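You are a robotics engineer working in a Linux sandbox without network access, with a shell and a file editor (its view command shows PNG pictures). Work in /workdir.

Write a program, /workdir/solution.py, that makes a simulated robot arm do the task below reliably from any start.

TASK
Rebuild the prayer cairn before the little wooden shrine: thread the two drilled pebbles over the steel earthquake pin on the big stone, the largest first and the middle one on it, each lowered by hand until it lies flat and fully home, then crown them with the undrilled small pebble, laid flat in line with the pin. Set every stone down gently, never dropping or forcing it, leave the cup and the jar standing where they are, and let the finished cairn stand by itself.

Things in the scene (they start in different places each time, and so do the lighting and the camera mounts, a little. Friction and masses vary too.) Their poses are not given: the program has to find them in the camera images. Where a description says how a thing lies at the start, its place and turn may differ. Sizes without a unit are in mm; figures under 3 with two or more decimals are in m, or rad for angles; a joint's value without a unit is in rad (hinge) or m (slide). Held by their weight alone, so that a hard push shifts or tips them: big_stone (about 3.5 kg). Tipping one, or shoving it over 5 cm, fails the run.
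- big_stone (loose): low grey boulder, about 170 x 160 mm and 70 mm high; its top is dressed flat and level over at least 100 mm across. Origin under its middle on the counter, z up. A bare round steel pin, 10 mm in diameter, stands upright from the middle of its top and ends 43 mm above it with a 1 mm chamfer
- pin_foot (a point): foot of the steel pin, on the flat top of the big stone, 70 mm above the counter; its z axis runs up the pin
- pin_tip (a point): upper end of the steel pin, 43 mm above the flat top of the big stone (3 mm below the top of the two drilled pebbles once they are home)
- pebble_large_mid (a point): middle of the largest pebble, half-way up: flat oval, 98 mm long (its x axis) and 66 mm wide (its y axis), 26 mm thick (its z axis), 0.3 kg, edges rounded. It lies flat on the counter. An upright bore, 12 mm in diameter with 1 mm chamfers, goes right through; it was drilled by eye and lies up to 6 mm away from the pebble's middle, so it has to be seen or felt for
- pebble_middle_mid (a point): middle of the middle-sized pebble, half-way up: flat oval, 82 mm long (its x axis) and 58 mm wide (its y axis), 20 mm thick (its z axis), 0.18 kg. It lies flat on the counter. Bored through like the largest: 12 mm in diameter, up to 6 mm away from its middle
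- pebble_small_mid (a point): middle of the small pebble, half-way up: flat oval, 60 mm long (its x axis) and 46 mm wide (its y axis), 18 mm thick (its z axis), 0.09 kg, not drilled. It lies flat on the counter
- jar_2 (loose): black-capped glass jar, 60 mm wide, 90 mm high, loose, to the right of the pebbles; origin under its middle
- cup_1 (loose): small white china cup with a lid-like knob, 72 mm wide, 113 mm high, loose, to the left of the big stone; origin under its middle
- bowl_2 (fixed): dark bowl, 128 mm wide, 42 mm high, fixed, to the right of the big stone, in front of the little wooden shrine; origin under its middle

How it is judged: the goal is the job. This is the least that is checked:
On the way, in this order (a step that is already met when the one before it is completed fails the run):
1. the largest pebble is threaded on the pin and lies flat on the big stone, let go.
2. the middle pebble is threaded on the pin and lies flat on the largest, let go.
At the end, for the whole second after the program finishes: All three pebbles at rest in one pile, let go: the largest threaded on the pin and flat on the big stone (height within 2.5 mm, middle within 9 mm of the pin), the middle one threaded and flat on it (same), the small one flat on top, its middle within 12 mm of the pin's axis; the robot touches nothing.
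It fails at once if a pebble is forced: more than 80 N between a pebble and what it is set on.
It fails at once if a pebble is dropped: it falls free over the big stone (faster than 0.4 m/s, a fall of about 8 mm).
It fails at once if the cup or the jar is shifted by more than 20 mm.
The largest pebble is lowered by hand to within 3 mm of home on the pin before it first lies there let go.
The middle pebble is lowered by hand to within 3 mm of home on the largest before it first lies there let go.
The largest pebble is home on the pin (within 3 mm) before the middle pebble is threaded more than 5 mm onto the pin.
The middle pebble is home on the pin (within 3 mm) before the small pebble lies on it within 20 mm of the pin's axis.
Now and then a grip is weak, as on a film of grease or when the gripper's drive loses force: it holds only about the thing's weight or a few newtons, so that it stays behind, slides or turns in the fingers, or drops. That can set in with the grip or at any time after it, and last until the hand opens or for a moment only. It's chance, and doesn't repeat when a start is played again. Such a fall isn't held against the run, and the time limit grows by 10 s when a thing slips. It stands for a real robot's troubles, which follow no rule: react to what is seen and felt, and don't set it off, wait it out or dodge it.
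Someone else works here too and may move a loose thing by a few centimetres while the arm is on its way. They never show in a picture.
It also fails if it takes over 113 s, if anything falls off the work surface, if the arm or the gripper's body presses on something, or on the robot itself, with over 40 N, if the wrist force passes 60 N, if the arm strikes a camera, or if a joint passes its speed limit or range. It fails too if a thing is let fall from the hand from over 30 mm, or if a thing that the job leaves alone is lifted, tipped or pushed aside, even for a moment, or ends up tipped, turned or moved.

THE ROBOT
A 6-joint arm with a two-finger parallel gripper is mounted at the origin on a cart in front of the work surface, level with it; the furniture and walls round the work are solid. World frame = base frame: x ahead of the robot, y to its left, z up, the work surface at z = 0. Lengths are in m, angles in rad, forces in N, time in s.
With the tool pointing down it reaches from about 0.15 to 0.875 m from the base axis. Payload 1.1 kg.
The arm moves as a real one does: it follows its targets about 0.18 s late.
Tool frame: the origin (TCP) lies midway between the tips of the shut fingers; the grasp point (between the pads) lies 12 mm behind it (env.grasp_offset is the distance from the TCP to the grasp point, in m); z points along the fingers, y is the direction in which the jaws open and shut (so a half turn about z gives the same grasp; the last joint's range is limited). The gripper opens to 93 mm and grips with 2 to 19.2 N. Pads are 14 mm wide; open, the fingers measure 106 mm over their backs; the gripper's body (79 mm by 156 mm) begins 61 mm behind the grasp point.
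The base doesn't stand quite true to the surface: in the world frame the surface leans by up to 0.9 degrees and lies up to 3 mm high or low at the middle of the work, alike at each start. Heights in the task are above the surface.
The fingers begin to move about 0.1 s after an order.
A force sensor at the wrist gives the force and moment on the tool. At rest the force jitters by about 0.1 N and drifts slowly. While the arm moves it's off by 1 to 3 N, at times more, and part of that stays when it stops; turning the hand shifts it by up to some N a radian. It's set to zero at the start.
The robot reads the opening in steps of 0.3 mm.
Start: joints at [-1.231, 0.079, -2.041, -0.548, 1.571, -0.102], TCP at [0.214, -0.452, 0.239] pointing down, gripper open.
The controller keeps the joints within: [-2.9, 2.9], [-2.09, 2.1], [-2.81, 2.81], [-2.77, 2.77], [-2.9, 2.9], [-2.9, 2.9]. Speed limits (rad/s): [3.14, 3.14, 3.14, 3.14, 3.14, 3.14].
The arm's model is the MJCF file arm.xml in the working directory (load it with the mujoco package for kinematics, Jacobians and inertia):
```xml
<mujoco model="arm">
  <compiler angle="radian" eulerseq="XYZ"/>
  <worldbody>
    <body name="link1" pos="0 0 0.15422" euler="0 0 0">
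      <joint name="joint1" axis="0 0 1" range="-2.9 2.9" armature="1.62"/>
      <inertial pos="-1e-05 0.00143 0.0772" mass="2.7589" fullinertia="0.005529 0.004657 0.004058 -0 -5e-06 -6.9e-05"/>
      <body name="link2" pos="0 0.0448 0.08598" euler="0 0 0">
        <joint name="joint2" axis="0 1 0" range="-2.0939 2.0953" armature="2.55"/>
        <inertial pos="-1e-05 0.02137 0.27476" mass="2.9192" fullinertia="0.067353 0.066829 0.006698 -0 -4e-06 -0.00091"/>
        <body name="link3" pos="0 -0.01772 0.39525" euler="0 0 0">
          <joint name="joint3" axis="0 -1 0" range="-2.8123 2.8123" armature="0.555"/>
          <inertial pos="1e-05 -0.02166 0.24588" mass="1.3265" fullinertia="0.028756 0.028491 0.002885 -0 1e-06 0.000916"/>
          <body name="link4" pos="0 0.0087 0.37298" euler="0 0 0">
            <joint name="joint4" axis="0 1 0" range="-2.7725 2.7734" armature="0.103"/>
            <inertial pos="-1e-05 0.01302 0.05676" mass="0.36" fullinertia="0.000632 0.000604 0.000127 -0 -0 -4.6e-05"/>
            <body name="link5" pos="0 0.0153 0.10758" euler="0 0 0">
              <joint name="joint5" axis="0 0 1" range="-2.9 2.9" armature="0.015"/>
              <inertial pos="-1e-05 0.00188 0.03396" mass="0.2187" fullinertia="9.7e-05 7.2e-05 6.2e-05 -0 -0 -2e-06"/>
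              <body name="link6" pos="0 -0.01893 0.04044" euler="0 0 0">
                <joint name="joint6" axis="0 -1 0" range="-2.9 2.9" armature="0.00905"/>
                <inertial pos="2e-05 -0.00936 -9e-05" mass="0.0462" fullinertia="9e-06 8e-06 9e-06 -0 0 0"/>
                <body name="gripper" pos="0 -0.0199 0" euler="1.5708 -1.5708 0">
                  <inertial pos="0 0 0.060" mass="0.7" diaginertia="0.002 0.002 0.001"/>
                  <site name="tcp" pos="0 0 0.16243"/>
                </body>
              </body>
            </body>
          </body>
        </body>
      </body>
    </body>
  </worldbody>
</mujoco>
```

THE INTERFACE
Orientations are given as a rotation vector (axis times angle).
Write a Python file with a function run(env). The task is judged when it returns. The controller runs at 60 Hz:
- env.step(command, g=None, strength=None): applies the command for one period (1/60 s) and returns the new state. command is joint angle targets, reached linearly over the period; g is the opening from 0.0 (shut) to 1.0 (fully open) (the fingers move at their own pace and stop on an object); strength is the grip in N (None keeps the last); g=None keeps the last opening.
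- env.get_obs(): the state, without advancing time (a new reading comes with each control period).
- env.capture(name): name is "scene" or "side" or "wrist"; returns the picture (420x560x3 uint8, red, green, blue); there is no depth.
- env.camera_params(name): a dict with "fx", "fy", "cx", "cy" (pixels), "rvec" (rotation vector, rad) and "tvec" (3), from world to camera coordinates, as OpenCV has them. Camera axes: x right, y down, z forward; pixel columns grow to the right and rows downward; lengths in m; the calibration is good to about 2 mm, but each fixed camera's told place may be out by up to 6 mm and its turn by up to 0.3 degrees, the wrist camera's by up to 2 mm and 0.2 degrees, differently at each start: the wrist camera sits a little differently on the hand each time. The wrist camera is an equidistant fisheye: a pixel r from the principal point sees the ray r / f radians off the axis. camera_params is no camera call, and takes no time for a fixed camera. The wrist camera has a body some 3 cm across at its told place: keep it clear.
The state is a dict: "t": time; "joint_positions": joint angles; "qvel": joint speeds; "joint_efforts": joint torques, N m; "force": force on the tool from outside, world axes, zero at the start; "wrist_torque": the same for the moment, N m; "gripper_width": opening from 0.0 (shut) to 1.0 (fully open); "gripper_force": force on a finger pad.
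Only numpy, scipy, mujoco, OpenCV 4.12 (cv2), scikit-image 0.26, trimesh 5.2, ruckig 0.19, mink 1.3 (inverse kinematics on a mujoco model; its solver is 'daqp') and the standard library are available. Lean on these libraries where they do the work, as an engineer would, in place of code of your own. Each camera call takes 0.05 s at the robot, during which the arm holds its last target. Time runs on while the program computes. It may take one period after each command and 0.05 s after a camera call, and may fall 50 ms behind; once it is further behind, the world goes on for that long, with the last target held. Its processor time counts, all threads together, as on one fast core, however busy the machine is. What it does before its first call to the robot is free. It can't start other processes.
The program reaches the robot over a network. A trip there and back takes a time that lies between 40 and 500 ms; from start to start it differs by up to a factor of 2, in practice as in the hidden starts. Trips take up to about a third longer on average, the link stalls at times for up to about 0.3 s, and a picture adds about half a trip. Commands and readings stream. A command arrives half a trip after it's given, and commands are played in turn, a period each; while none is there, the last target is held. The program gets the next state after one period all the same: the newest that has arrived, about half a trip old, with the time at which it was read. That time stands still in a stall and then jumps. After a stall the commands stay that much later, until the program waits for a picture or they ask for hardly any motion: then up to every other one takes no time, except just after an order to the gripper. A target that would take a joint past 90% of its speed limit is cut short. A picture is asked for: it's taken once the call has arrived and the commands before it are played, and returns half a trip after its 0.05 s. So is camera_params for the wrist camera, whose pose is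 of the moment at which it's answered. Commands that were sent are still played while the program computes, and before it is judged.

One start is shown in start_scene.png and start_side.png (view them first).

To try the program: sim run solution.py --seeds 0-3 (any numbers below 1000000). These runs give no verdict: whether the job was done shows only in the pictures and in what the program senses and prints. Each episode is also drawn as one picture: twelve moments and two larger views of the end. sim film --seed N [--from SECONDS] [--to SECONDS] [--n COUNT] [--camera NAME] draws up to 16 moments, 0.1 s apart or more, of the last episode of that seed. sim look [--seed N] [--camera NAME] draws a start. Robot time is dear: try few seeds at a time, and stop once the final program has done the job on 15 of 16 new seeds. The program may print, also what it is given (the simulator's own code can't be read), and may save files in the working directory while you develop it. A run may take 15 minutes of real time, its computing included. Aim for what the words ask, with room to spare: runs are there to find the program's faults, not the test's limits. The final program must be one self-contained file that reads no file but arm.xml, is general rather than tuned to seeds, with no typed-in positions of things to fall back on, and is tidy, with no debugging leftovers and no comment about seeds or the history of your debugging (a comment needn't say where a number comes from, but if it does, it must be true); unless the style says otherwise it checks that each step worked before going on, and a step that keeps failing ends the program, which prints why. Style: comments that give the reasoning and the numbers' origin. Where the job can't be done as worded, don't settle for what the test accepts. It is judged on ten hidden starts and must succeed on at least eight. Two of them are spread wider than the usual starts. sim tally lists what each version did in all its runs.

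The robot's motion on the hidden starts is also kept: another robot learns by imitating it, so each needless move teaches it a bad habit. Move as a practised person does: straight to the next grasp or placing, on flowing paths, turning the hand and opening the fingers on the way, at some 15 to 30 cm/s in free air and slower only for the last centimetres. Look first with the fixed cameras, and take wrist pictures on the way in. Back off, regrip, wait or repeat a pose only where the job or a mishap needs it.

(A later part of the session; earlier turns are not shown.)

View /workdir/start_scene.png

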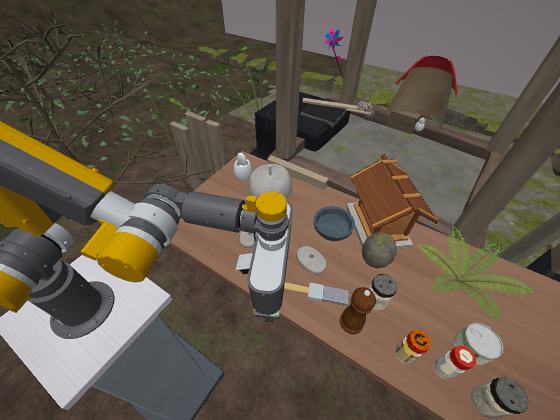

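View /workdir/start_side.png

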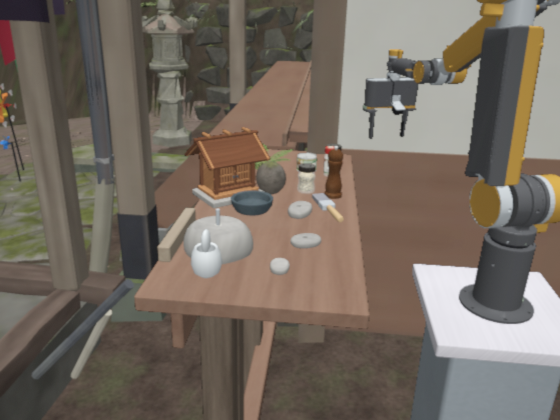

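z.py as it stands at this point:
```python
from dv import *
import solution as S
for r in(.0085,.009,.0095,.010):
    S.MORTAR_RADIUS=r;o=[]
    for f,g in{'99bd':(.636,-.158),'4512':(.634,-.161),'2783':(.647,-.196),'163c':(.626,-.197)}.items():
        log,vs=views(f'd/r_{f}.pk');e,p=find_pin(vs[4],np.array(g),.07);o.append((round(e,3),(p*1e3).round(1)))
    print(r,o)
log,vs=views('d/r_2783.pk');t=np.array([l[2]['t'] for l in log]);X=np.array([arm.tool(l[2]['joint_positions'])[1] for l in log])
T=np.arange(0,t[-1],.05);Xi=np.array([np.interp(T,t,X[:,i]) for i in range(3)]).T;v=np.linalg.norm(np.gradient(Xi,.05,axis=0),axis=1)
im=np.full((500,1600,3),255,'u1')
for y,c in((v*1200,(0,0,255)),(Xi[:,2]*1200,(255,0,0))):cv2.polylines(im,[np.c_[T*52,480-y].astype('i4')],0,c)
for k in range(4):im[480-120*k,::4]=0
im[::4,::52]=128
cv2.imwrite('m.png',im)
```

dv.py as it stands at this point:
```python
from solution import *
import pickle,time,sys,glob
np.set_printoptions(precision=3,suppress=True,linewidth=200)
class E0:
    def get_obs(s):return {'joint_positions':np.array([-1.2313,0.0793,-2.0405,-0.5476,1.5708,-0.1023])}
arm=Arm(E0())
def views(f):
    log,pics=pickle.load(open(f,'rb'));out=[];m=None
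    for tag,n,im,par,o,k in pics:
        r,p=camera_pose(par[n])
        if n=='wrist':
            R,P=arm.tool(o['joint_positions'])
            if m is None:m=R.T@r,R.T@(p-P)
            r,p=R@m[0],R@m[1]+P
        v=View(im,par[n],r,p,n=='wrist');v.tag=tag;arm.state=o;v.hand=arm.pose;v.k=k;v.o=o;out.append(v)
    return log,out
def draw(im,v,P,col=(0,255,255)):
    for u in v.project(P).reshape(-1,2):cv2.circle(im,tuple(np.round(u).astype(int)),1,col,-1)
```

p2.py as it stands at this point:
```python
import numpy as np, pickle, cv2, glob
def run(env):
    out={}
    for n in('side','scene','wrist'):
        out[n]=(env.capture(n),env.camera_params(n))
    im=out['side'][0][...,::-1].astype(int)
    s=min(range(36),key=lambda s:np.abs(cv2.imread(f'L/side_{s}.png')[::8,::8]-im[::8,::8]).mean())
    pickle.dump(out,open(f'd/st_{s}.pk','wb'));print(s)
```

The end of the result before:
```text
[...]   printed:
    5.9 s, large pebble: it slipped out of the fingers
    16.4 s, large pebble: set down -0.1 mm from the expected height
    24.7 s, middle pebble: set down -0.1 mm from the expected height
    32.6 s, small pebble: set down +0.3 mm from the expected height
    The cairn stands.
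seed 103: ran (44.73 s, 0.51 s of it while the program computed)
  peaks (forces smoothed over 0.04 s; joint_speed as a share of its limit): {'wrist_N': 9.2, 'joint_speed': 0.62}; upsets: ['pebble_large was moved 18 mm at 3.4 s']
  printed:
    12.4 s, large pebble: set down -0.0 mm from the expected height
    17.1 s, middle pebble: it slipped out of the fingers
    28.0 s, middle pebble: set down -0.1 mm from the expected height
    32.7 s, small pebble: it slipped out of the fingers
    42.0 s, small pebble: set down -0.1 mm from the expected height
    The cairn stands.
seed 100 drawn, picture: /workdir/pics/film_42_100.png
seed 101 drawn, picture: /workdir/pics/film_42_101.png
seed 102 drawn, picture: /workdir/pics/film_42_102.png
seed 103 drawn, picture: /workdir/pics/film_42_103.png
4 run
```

```bash
cd /workdir; sim run solution.py --seeds 104-107 | grep -v "drawn\|printed"; sim run solution.py --seeds 108-111| grep -v "drawn\|printed"; cat > ends.py <<'E'
import cv2,numpy as np,glob,sys,os
L=[]
for s in range(int(sys.argv[1]),int(sys.argv[2])+1):
    im=cv2.imread(max(glob.glob(f'pics/film_*_{s}.png'),key=os.path.getmtime));a=cv2.resize(im[830:1030,730:990],None,fx=1.7,fy=1.7,interpolation=cv2.INTER_CUBIC);cv2.putText(a,str(s),(5,20),0,.7,(0,255,255),2);L.append(a)
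cv2.imwrite('m.png',np.vstack([np.hstack(L[i:i+4]) for i in range(0,len(L),4)]))
E
python ends.py 100 111
```

View /workdir/m.png

```text
seed 104: ran (28.43 s, 0.41 s of it while the program computed)
  peaks (forces smoothed over 0.04 s; joint_speed as a share of its limit): {'wrist_N': 9.99, 'joint_speed': 0.64}
    10.4 s, large pebble: set down -0.1 mm from the expected height
    18.4 s, middle pebble: set down -0.1 mm from the expected height
    25.9 s, small pebble: set down -0.1 mm from the expected height
    The cairn stands.
seed 105: ran (35.83 s, 0.27 s of it while the program computed)
  peaks (forces smoothed over 0.04 s; joint_speed as a share of its limit): {'wrist_N': 10.28, 'joint_speed': 0.48}; upsets: ['pebble_large was moved 29 mm at 2.4 s']
    10.3 s, large pebble: set down -0.1 mm from the expected height
    15.0 s, middle pebble: it slipped out of the fingers
    25.4 s, middle pebble: set down -0.1 mm from the expected height
    33.3 s, small pebble: set down +3.1 mm from the expected height
    The cairn stands.
seed 106: ran (30.43 s, 0.55 s of it while the program computed)
  peaks (forces smoothed over 0.04 s; joint_speed as a share of its limit): {'wrist_N': 7.97, 'joint_speed': 0.35}
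    11.0 s, large pebble: set down -0.1 mm from the expected height
    19.3 s, middle pebble: set down -0.0 mm from the expected height
    27.9 s, small pebble: set down -0.2 mm from the expected height
    The cairn stands.
seed 107: ran (37.79 s, 0.35 s of it while the program computed)
  peaks (forces smoothed over 0.04 s; joint_speed as a share of its limit): {'wrist_N': 12.14, 'joint_speed': 0.53}
    11.6 s, large pebble: set down -0.0 mm from the expected height
    20.9 s, middle pebble: set down -0.2 mm from the expected height
    25.8 s, small pebble: it slipped out of the fingers
    35.1 s, small pebble: set down +2.3 mm from the expected height
    The cairn stands.
4 run
seed 108: ran (28.9 s, 0.39 s of it while the program computed)
  peaks (forces smoothed over 0.04 s; joint_speed as a share of its limit): {'wrist_N': 12.9, 'joint_speed': 0.37}; upsets: ['pebble_large was moved 27 mm at 2.7 s']
    11.0 s, large pebble: set down -0.0 mm from the expected height
    19.3 s, middle pebble: set down -0.1 mm from the expected height
    26.4 s, small pebble: set down +5.0 mm from the expected height
    The cairn stands.
seed 109: ran (33.34 s, 0.52 s of it while the program computed)
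  peaks (forces smoothed over 0.04 s; joint_speed as a share of its limit): {'wrist_N': 11.92, 'joint_speed': 0.44}
    12.6 s, large pebble: set down +0.1 mm from the expected height
    21.8 s, middle pebble: set down -0.1 mm from the expected height
    30.5 s, small pebble: set down -0.1 mm from the expected height
    The cairn stands.
seed 110: ran (34.65 s, 0.47 s of it while the program computed)
  peaks (forces smoothed over 0.04 s; joint_speed as a share of its limit): {'wrist_N': 13.64, 'joint_speed': 0.61}
    10.3 s, large pebble: set down +0.2 mm from the expected height
    14.7 s, middle pebble: it slipped out of the fingers
    23.8 s, middle pebble: set down -0.1 mm from the expected height
    32.0 s, small pebble: set down -0.1 mm from the expected height
    The cairn stands.
seed 111: ran (30.1 s, 0.38 s of it while the program computed)
  peaks (forces smoothed over 0.04 s; joint_speed as a share of its limit): {'wrist_N': 9.84, 'joint_speed': 0.64}
    10.5 s, large pebble: set down -0.1 mm from the expected height
    19.2 s, middle pebble: set down -0.0 mm from the expected height
    27.4 s, small pebble: set down -0.0 mm from the expected height
    The cairn stands.
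4 run
```

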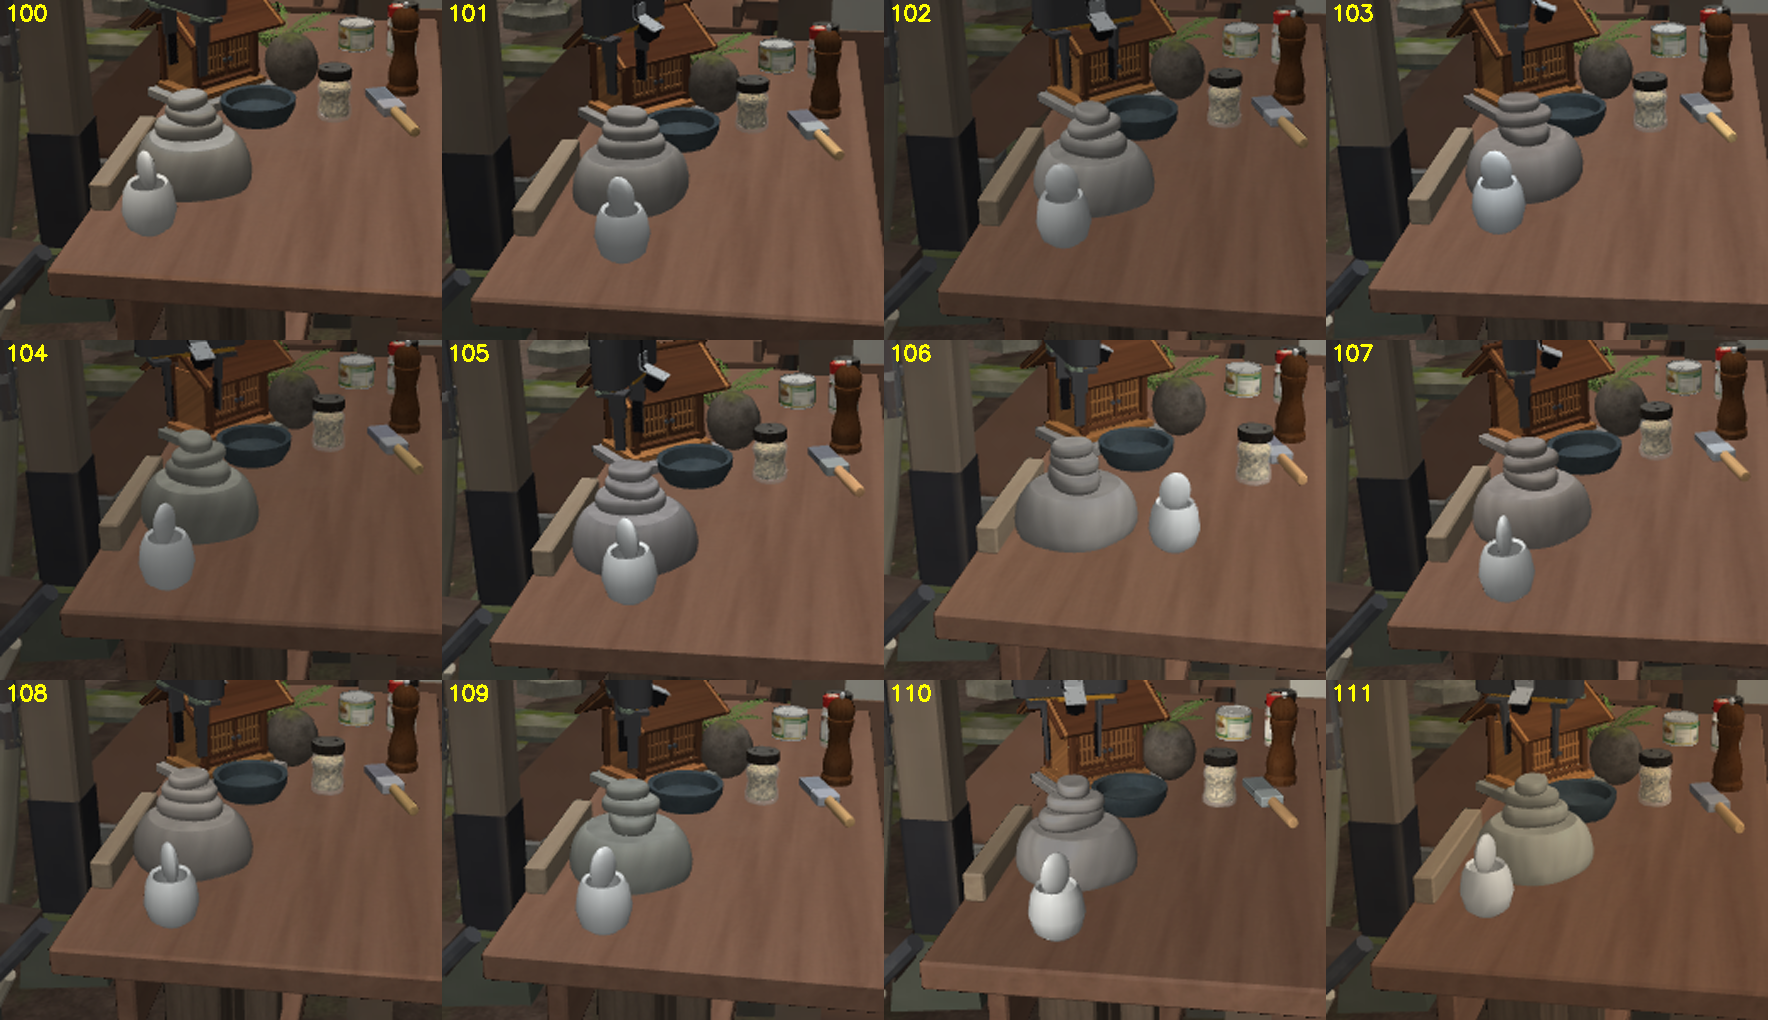

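```bash
cd /workdir; sim film --seed 108 --from 22.6 --to 27.4 --n 12 --camera wrist; for s in $(seq 200 279); do f=$(sim look --seed $s --camera side | sed 's/picture: //'); mv $f L/side_$s.png; done
cat > z.py <<'E'
import cv2,numpy as np
L=[]
for s in range(200,280):
    im=cv2.imread(f'L/side_{s}.png')[135:315,150:385].copy()
    cv2.putText(im,str(s),(5,15),0,.5,(0,255,255),1);L.append(im)
cv2.imwrite('m.png',np.vstack([np.hstack(L[i:i+8]) for i in range(0,80,8)]))
E
python z.py; ls -t pics | head -3
```

View /workdir/m.png

```text
picture: /workdir/pics/part_1_108.png
part_1_108.png
film_50_111.png
film_50_110.png
```

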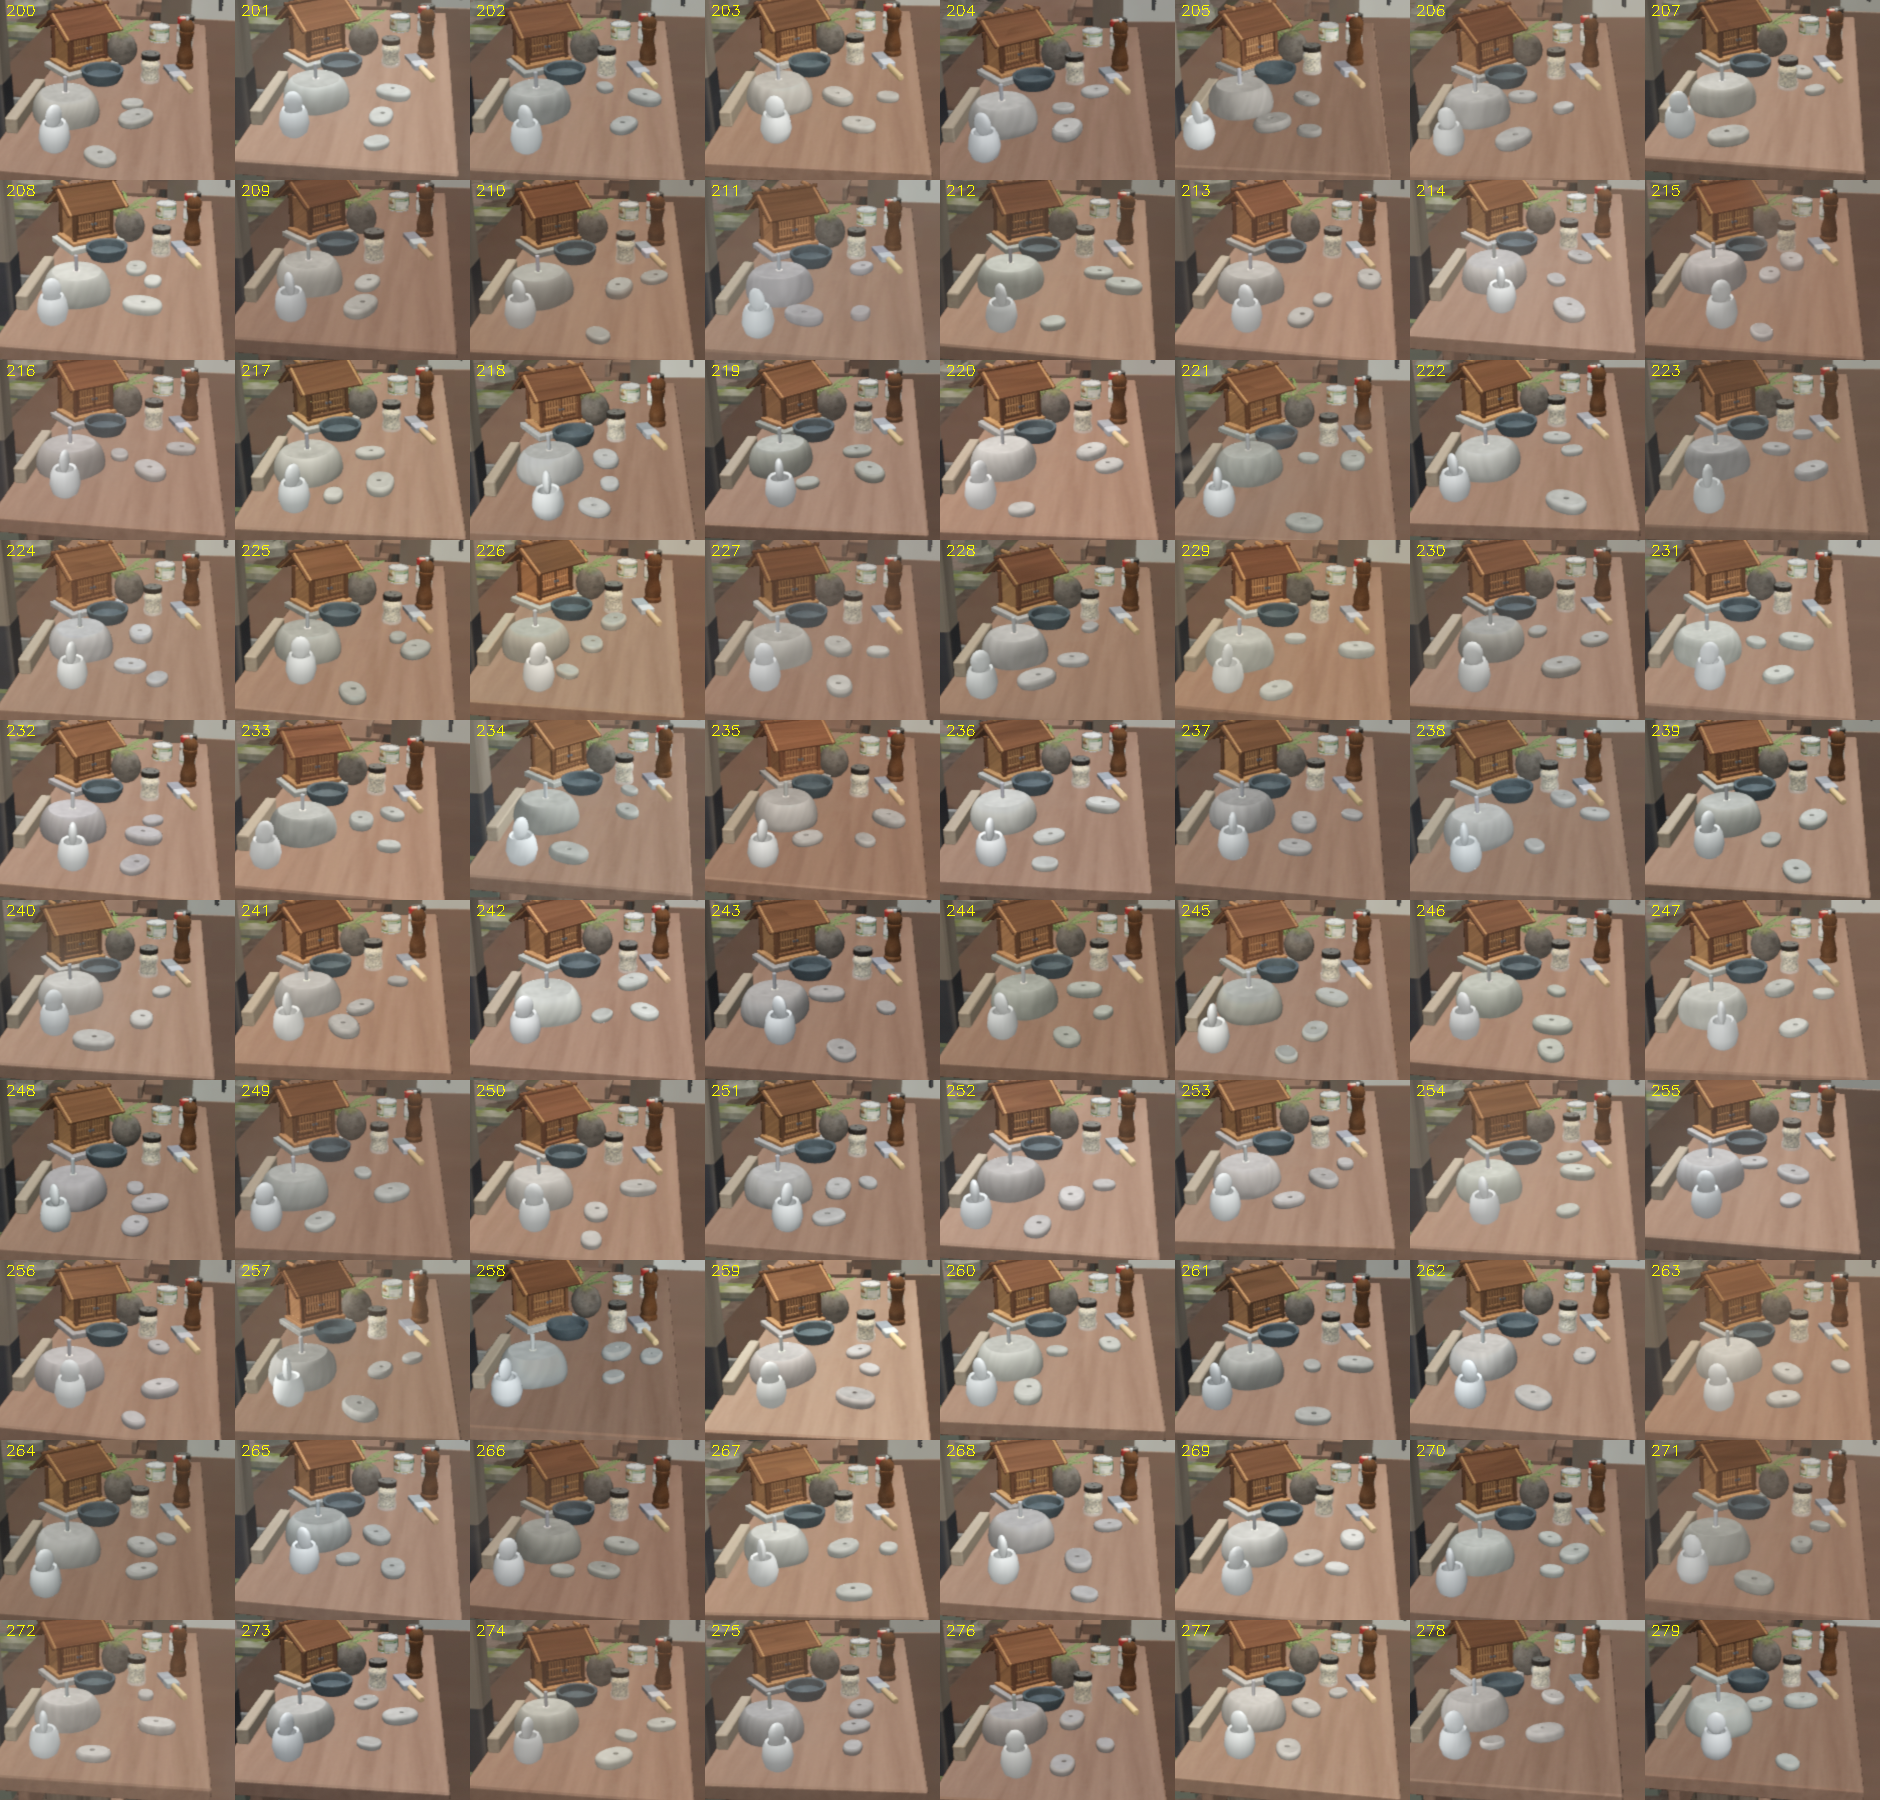

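```bash
cd /workdir; f=$(sim look --seed 106 --camera side | sed 's/picture: //'); mv $f L/side_106.png; sed -i 's/min(range(36)/min([106,207,209,228,255,205]/' p2.py; sim run p2.py --seeds 106,207,209,228,255,205 | grep "^seed.*ran"
cat > t5.py <<'E'
from dv import *
def V(im,c,n):return View(im,c,*camera_pose(c),n=='wrist')
for f in sorted(glob.glob('d/st_*.pk')):
    d=pickle.load(open(f,'rb'));vs=[V(*d[n],n) for n in('side','scene','wrist')];peb,stone,cup,jar,bowl=make_things();o=f[5:-3].ljust(4)
    for th,v in((stone,vs[:2]),(cup,vs[:2]),(cup,vs),(jar,vs),(bowl,vs)):
        s,xy=locate(v,th,WORK_AREA);o+=f' {th.name[:3]} {s:.2f} {(xy*1e3).astype(int)}'.ljust(23)
    print(o)
E
OMP_NUM_THREADS=1 python t5.py
```

View /workdir/pics/part_1_108.png

```text
seed 106: ran (2.48 s, 0.05 s of it while the program computed)
seed 207: ran (2.58 s)
seed 209: ran (2.2 s)
seed 228: ran (2.58 s)
seed 255: ran (2.41 s)
seed 205: ran (2.68 s)
0    big 0.56 [ 639 -212]   cup 0.65 [607   5]     cup 0.56 [607   7]     jar 0.63 [ 457 -484]   bow 0.44 [ 601 -422]  
1    big 0.70 [ 635 -160]   cup 0.65 [ 469 -466]   cup 0.62 [ 471 -464]   jar 0.66 [ 475 -468]   bow 0.45 [ 599 -430]  
10   big 0.58 [ 635 -190]   cup 0.63 [ 597 -390]   cup 0.53 [ 441 -440]   jar 0.71 [ 443 -444]   bow 0.31 [ 603 -426]  
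106  big 0.74 [ 641 -172]   cup 0.78 [ 503 -132]   cup 0.79 [ 503 -132]   jar 0.66 [ 403 -388]   bow 0.61 [ 605 -432]  
11   big 0.50 [ 627 -198]   cup 0.66 [ 479 -444]   cup 0.59 [ 477 -448]   jar 0.51 [ 471 -448]   bow 0.41 [ 595 -426]  
12   big 0.74 [ 627 -162]   cup 0.67 [657 -10]     cup 0.63 [ 471 -458]   jar 0.68 [ 473 -462]   bow 0.65 [ 593 -422]  
15   big 0.69 [ 637 -168]   cup 0.60 [681  29]     cup 0.46 [ 459 -466]   jar 0.59 [ 459 -472]   bow 0.35 [ 585 -428]  
19   big 0.71 [ 625 -156]   cup 0.58 [675  11]     cup 0.53 [ 469 -480]   jar 0.62 [ 463 -482]   bow 0.69 [ 597 -422]  
205  big 0.54 [ 647 -214]   cup 0.68 [697  -4]     cup 0.65 [ 537 -124]   jar 0.55 [ 485 -498]   bow 0.73 [ 591 -422]  
207  big 0.66 [ 633 -200]   cup 0.68 [703 -26]     cup 0.54 [ 427 -442]   jar 0.53 [ 479 -334]   bow 0.62 [ 601 -432]  
209  big 0.60 [ 627 -188]   cup 0.64 [637 -14]     cup 0.59 [477 -74]     jar 0.47 [ 489 -364]   bow 0.56 [ 603 -418]  
228  big 0.52 [ 635 -204]   cup 0.69 [545 -80]     cup 0.71 [545 -80]     jar 0.52 [ 473 -494]   bow 0.41 [ 587 -426]  
23   big 0.63 [ 641 -180]   cup 0.71 [601 -48]     cup 0.60 [601 -48]     jar 0.75 [ 453 -436]   bow 0.56 [ 601 -420]  
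255  big 0.53 [ 635 -202]   cup 0.65 [615 -28]     cup 0.51 [ 455 -460]   jar 0.62 [ 451 -464]   bow 0.57 [ 583 -426]  
26   big 0.61 [ 629 -216]   cup 0.64 [681  21]     cup 0.64 [ 457 -436]   jar 0.79 [ 445 -438]   bow 0.80 [ 595 -424]  
28   big 0.67 [ 639 -158]   cup 0.69 [ 467 -472]   cup 0.60 [ 469 -480]   jar 0.65 [ 469 -480]   bow 0.39 [ 609 -424]  
3    big 0.57 [ 621 -224]   cup 0.70 [649 -60]     cup 0.64 [ 477 -452]   jar 0.46 [ 481 -456]   bow 0.40 [ 601 -424]  
4    big 0.61 [ 643 -192]   cup 0.64 [639 -12]     cup 0.62 [ 429 -450]   jar 0.60 [ 395 -356]   bow 0.23 [ 591 -422]  
8    big 0.76 [ 635 -160]   cup 0.64 [621 -40]     cup 0.59 [ 335 -292]   jar 0.54 [ 463 -462]   bow 0.24 [ 611 -432]  
9    big 0.56 [ 645 -208]   cup 0.64 [679 -14]     cup 0.50 [ 459 -390]   jar 0.55 [ 473 -496]   bow 0.33 [ 587 -424]
```

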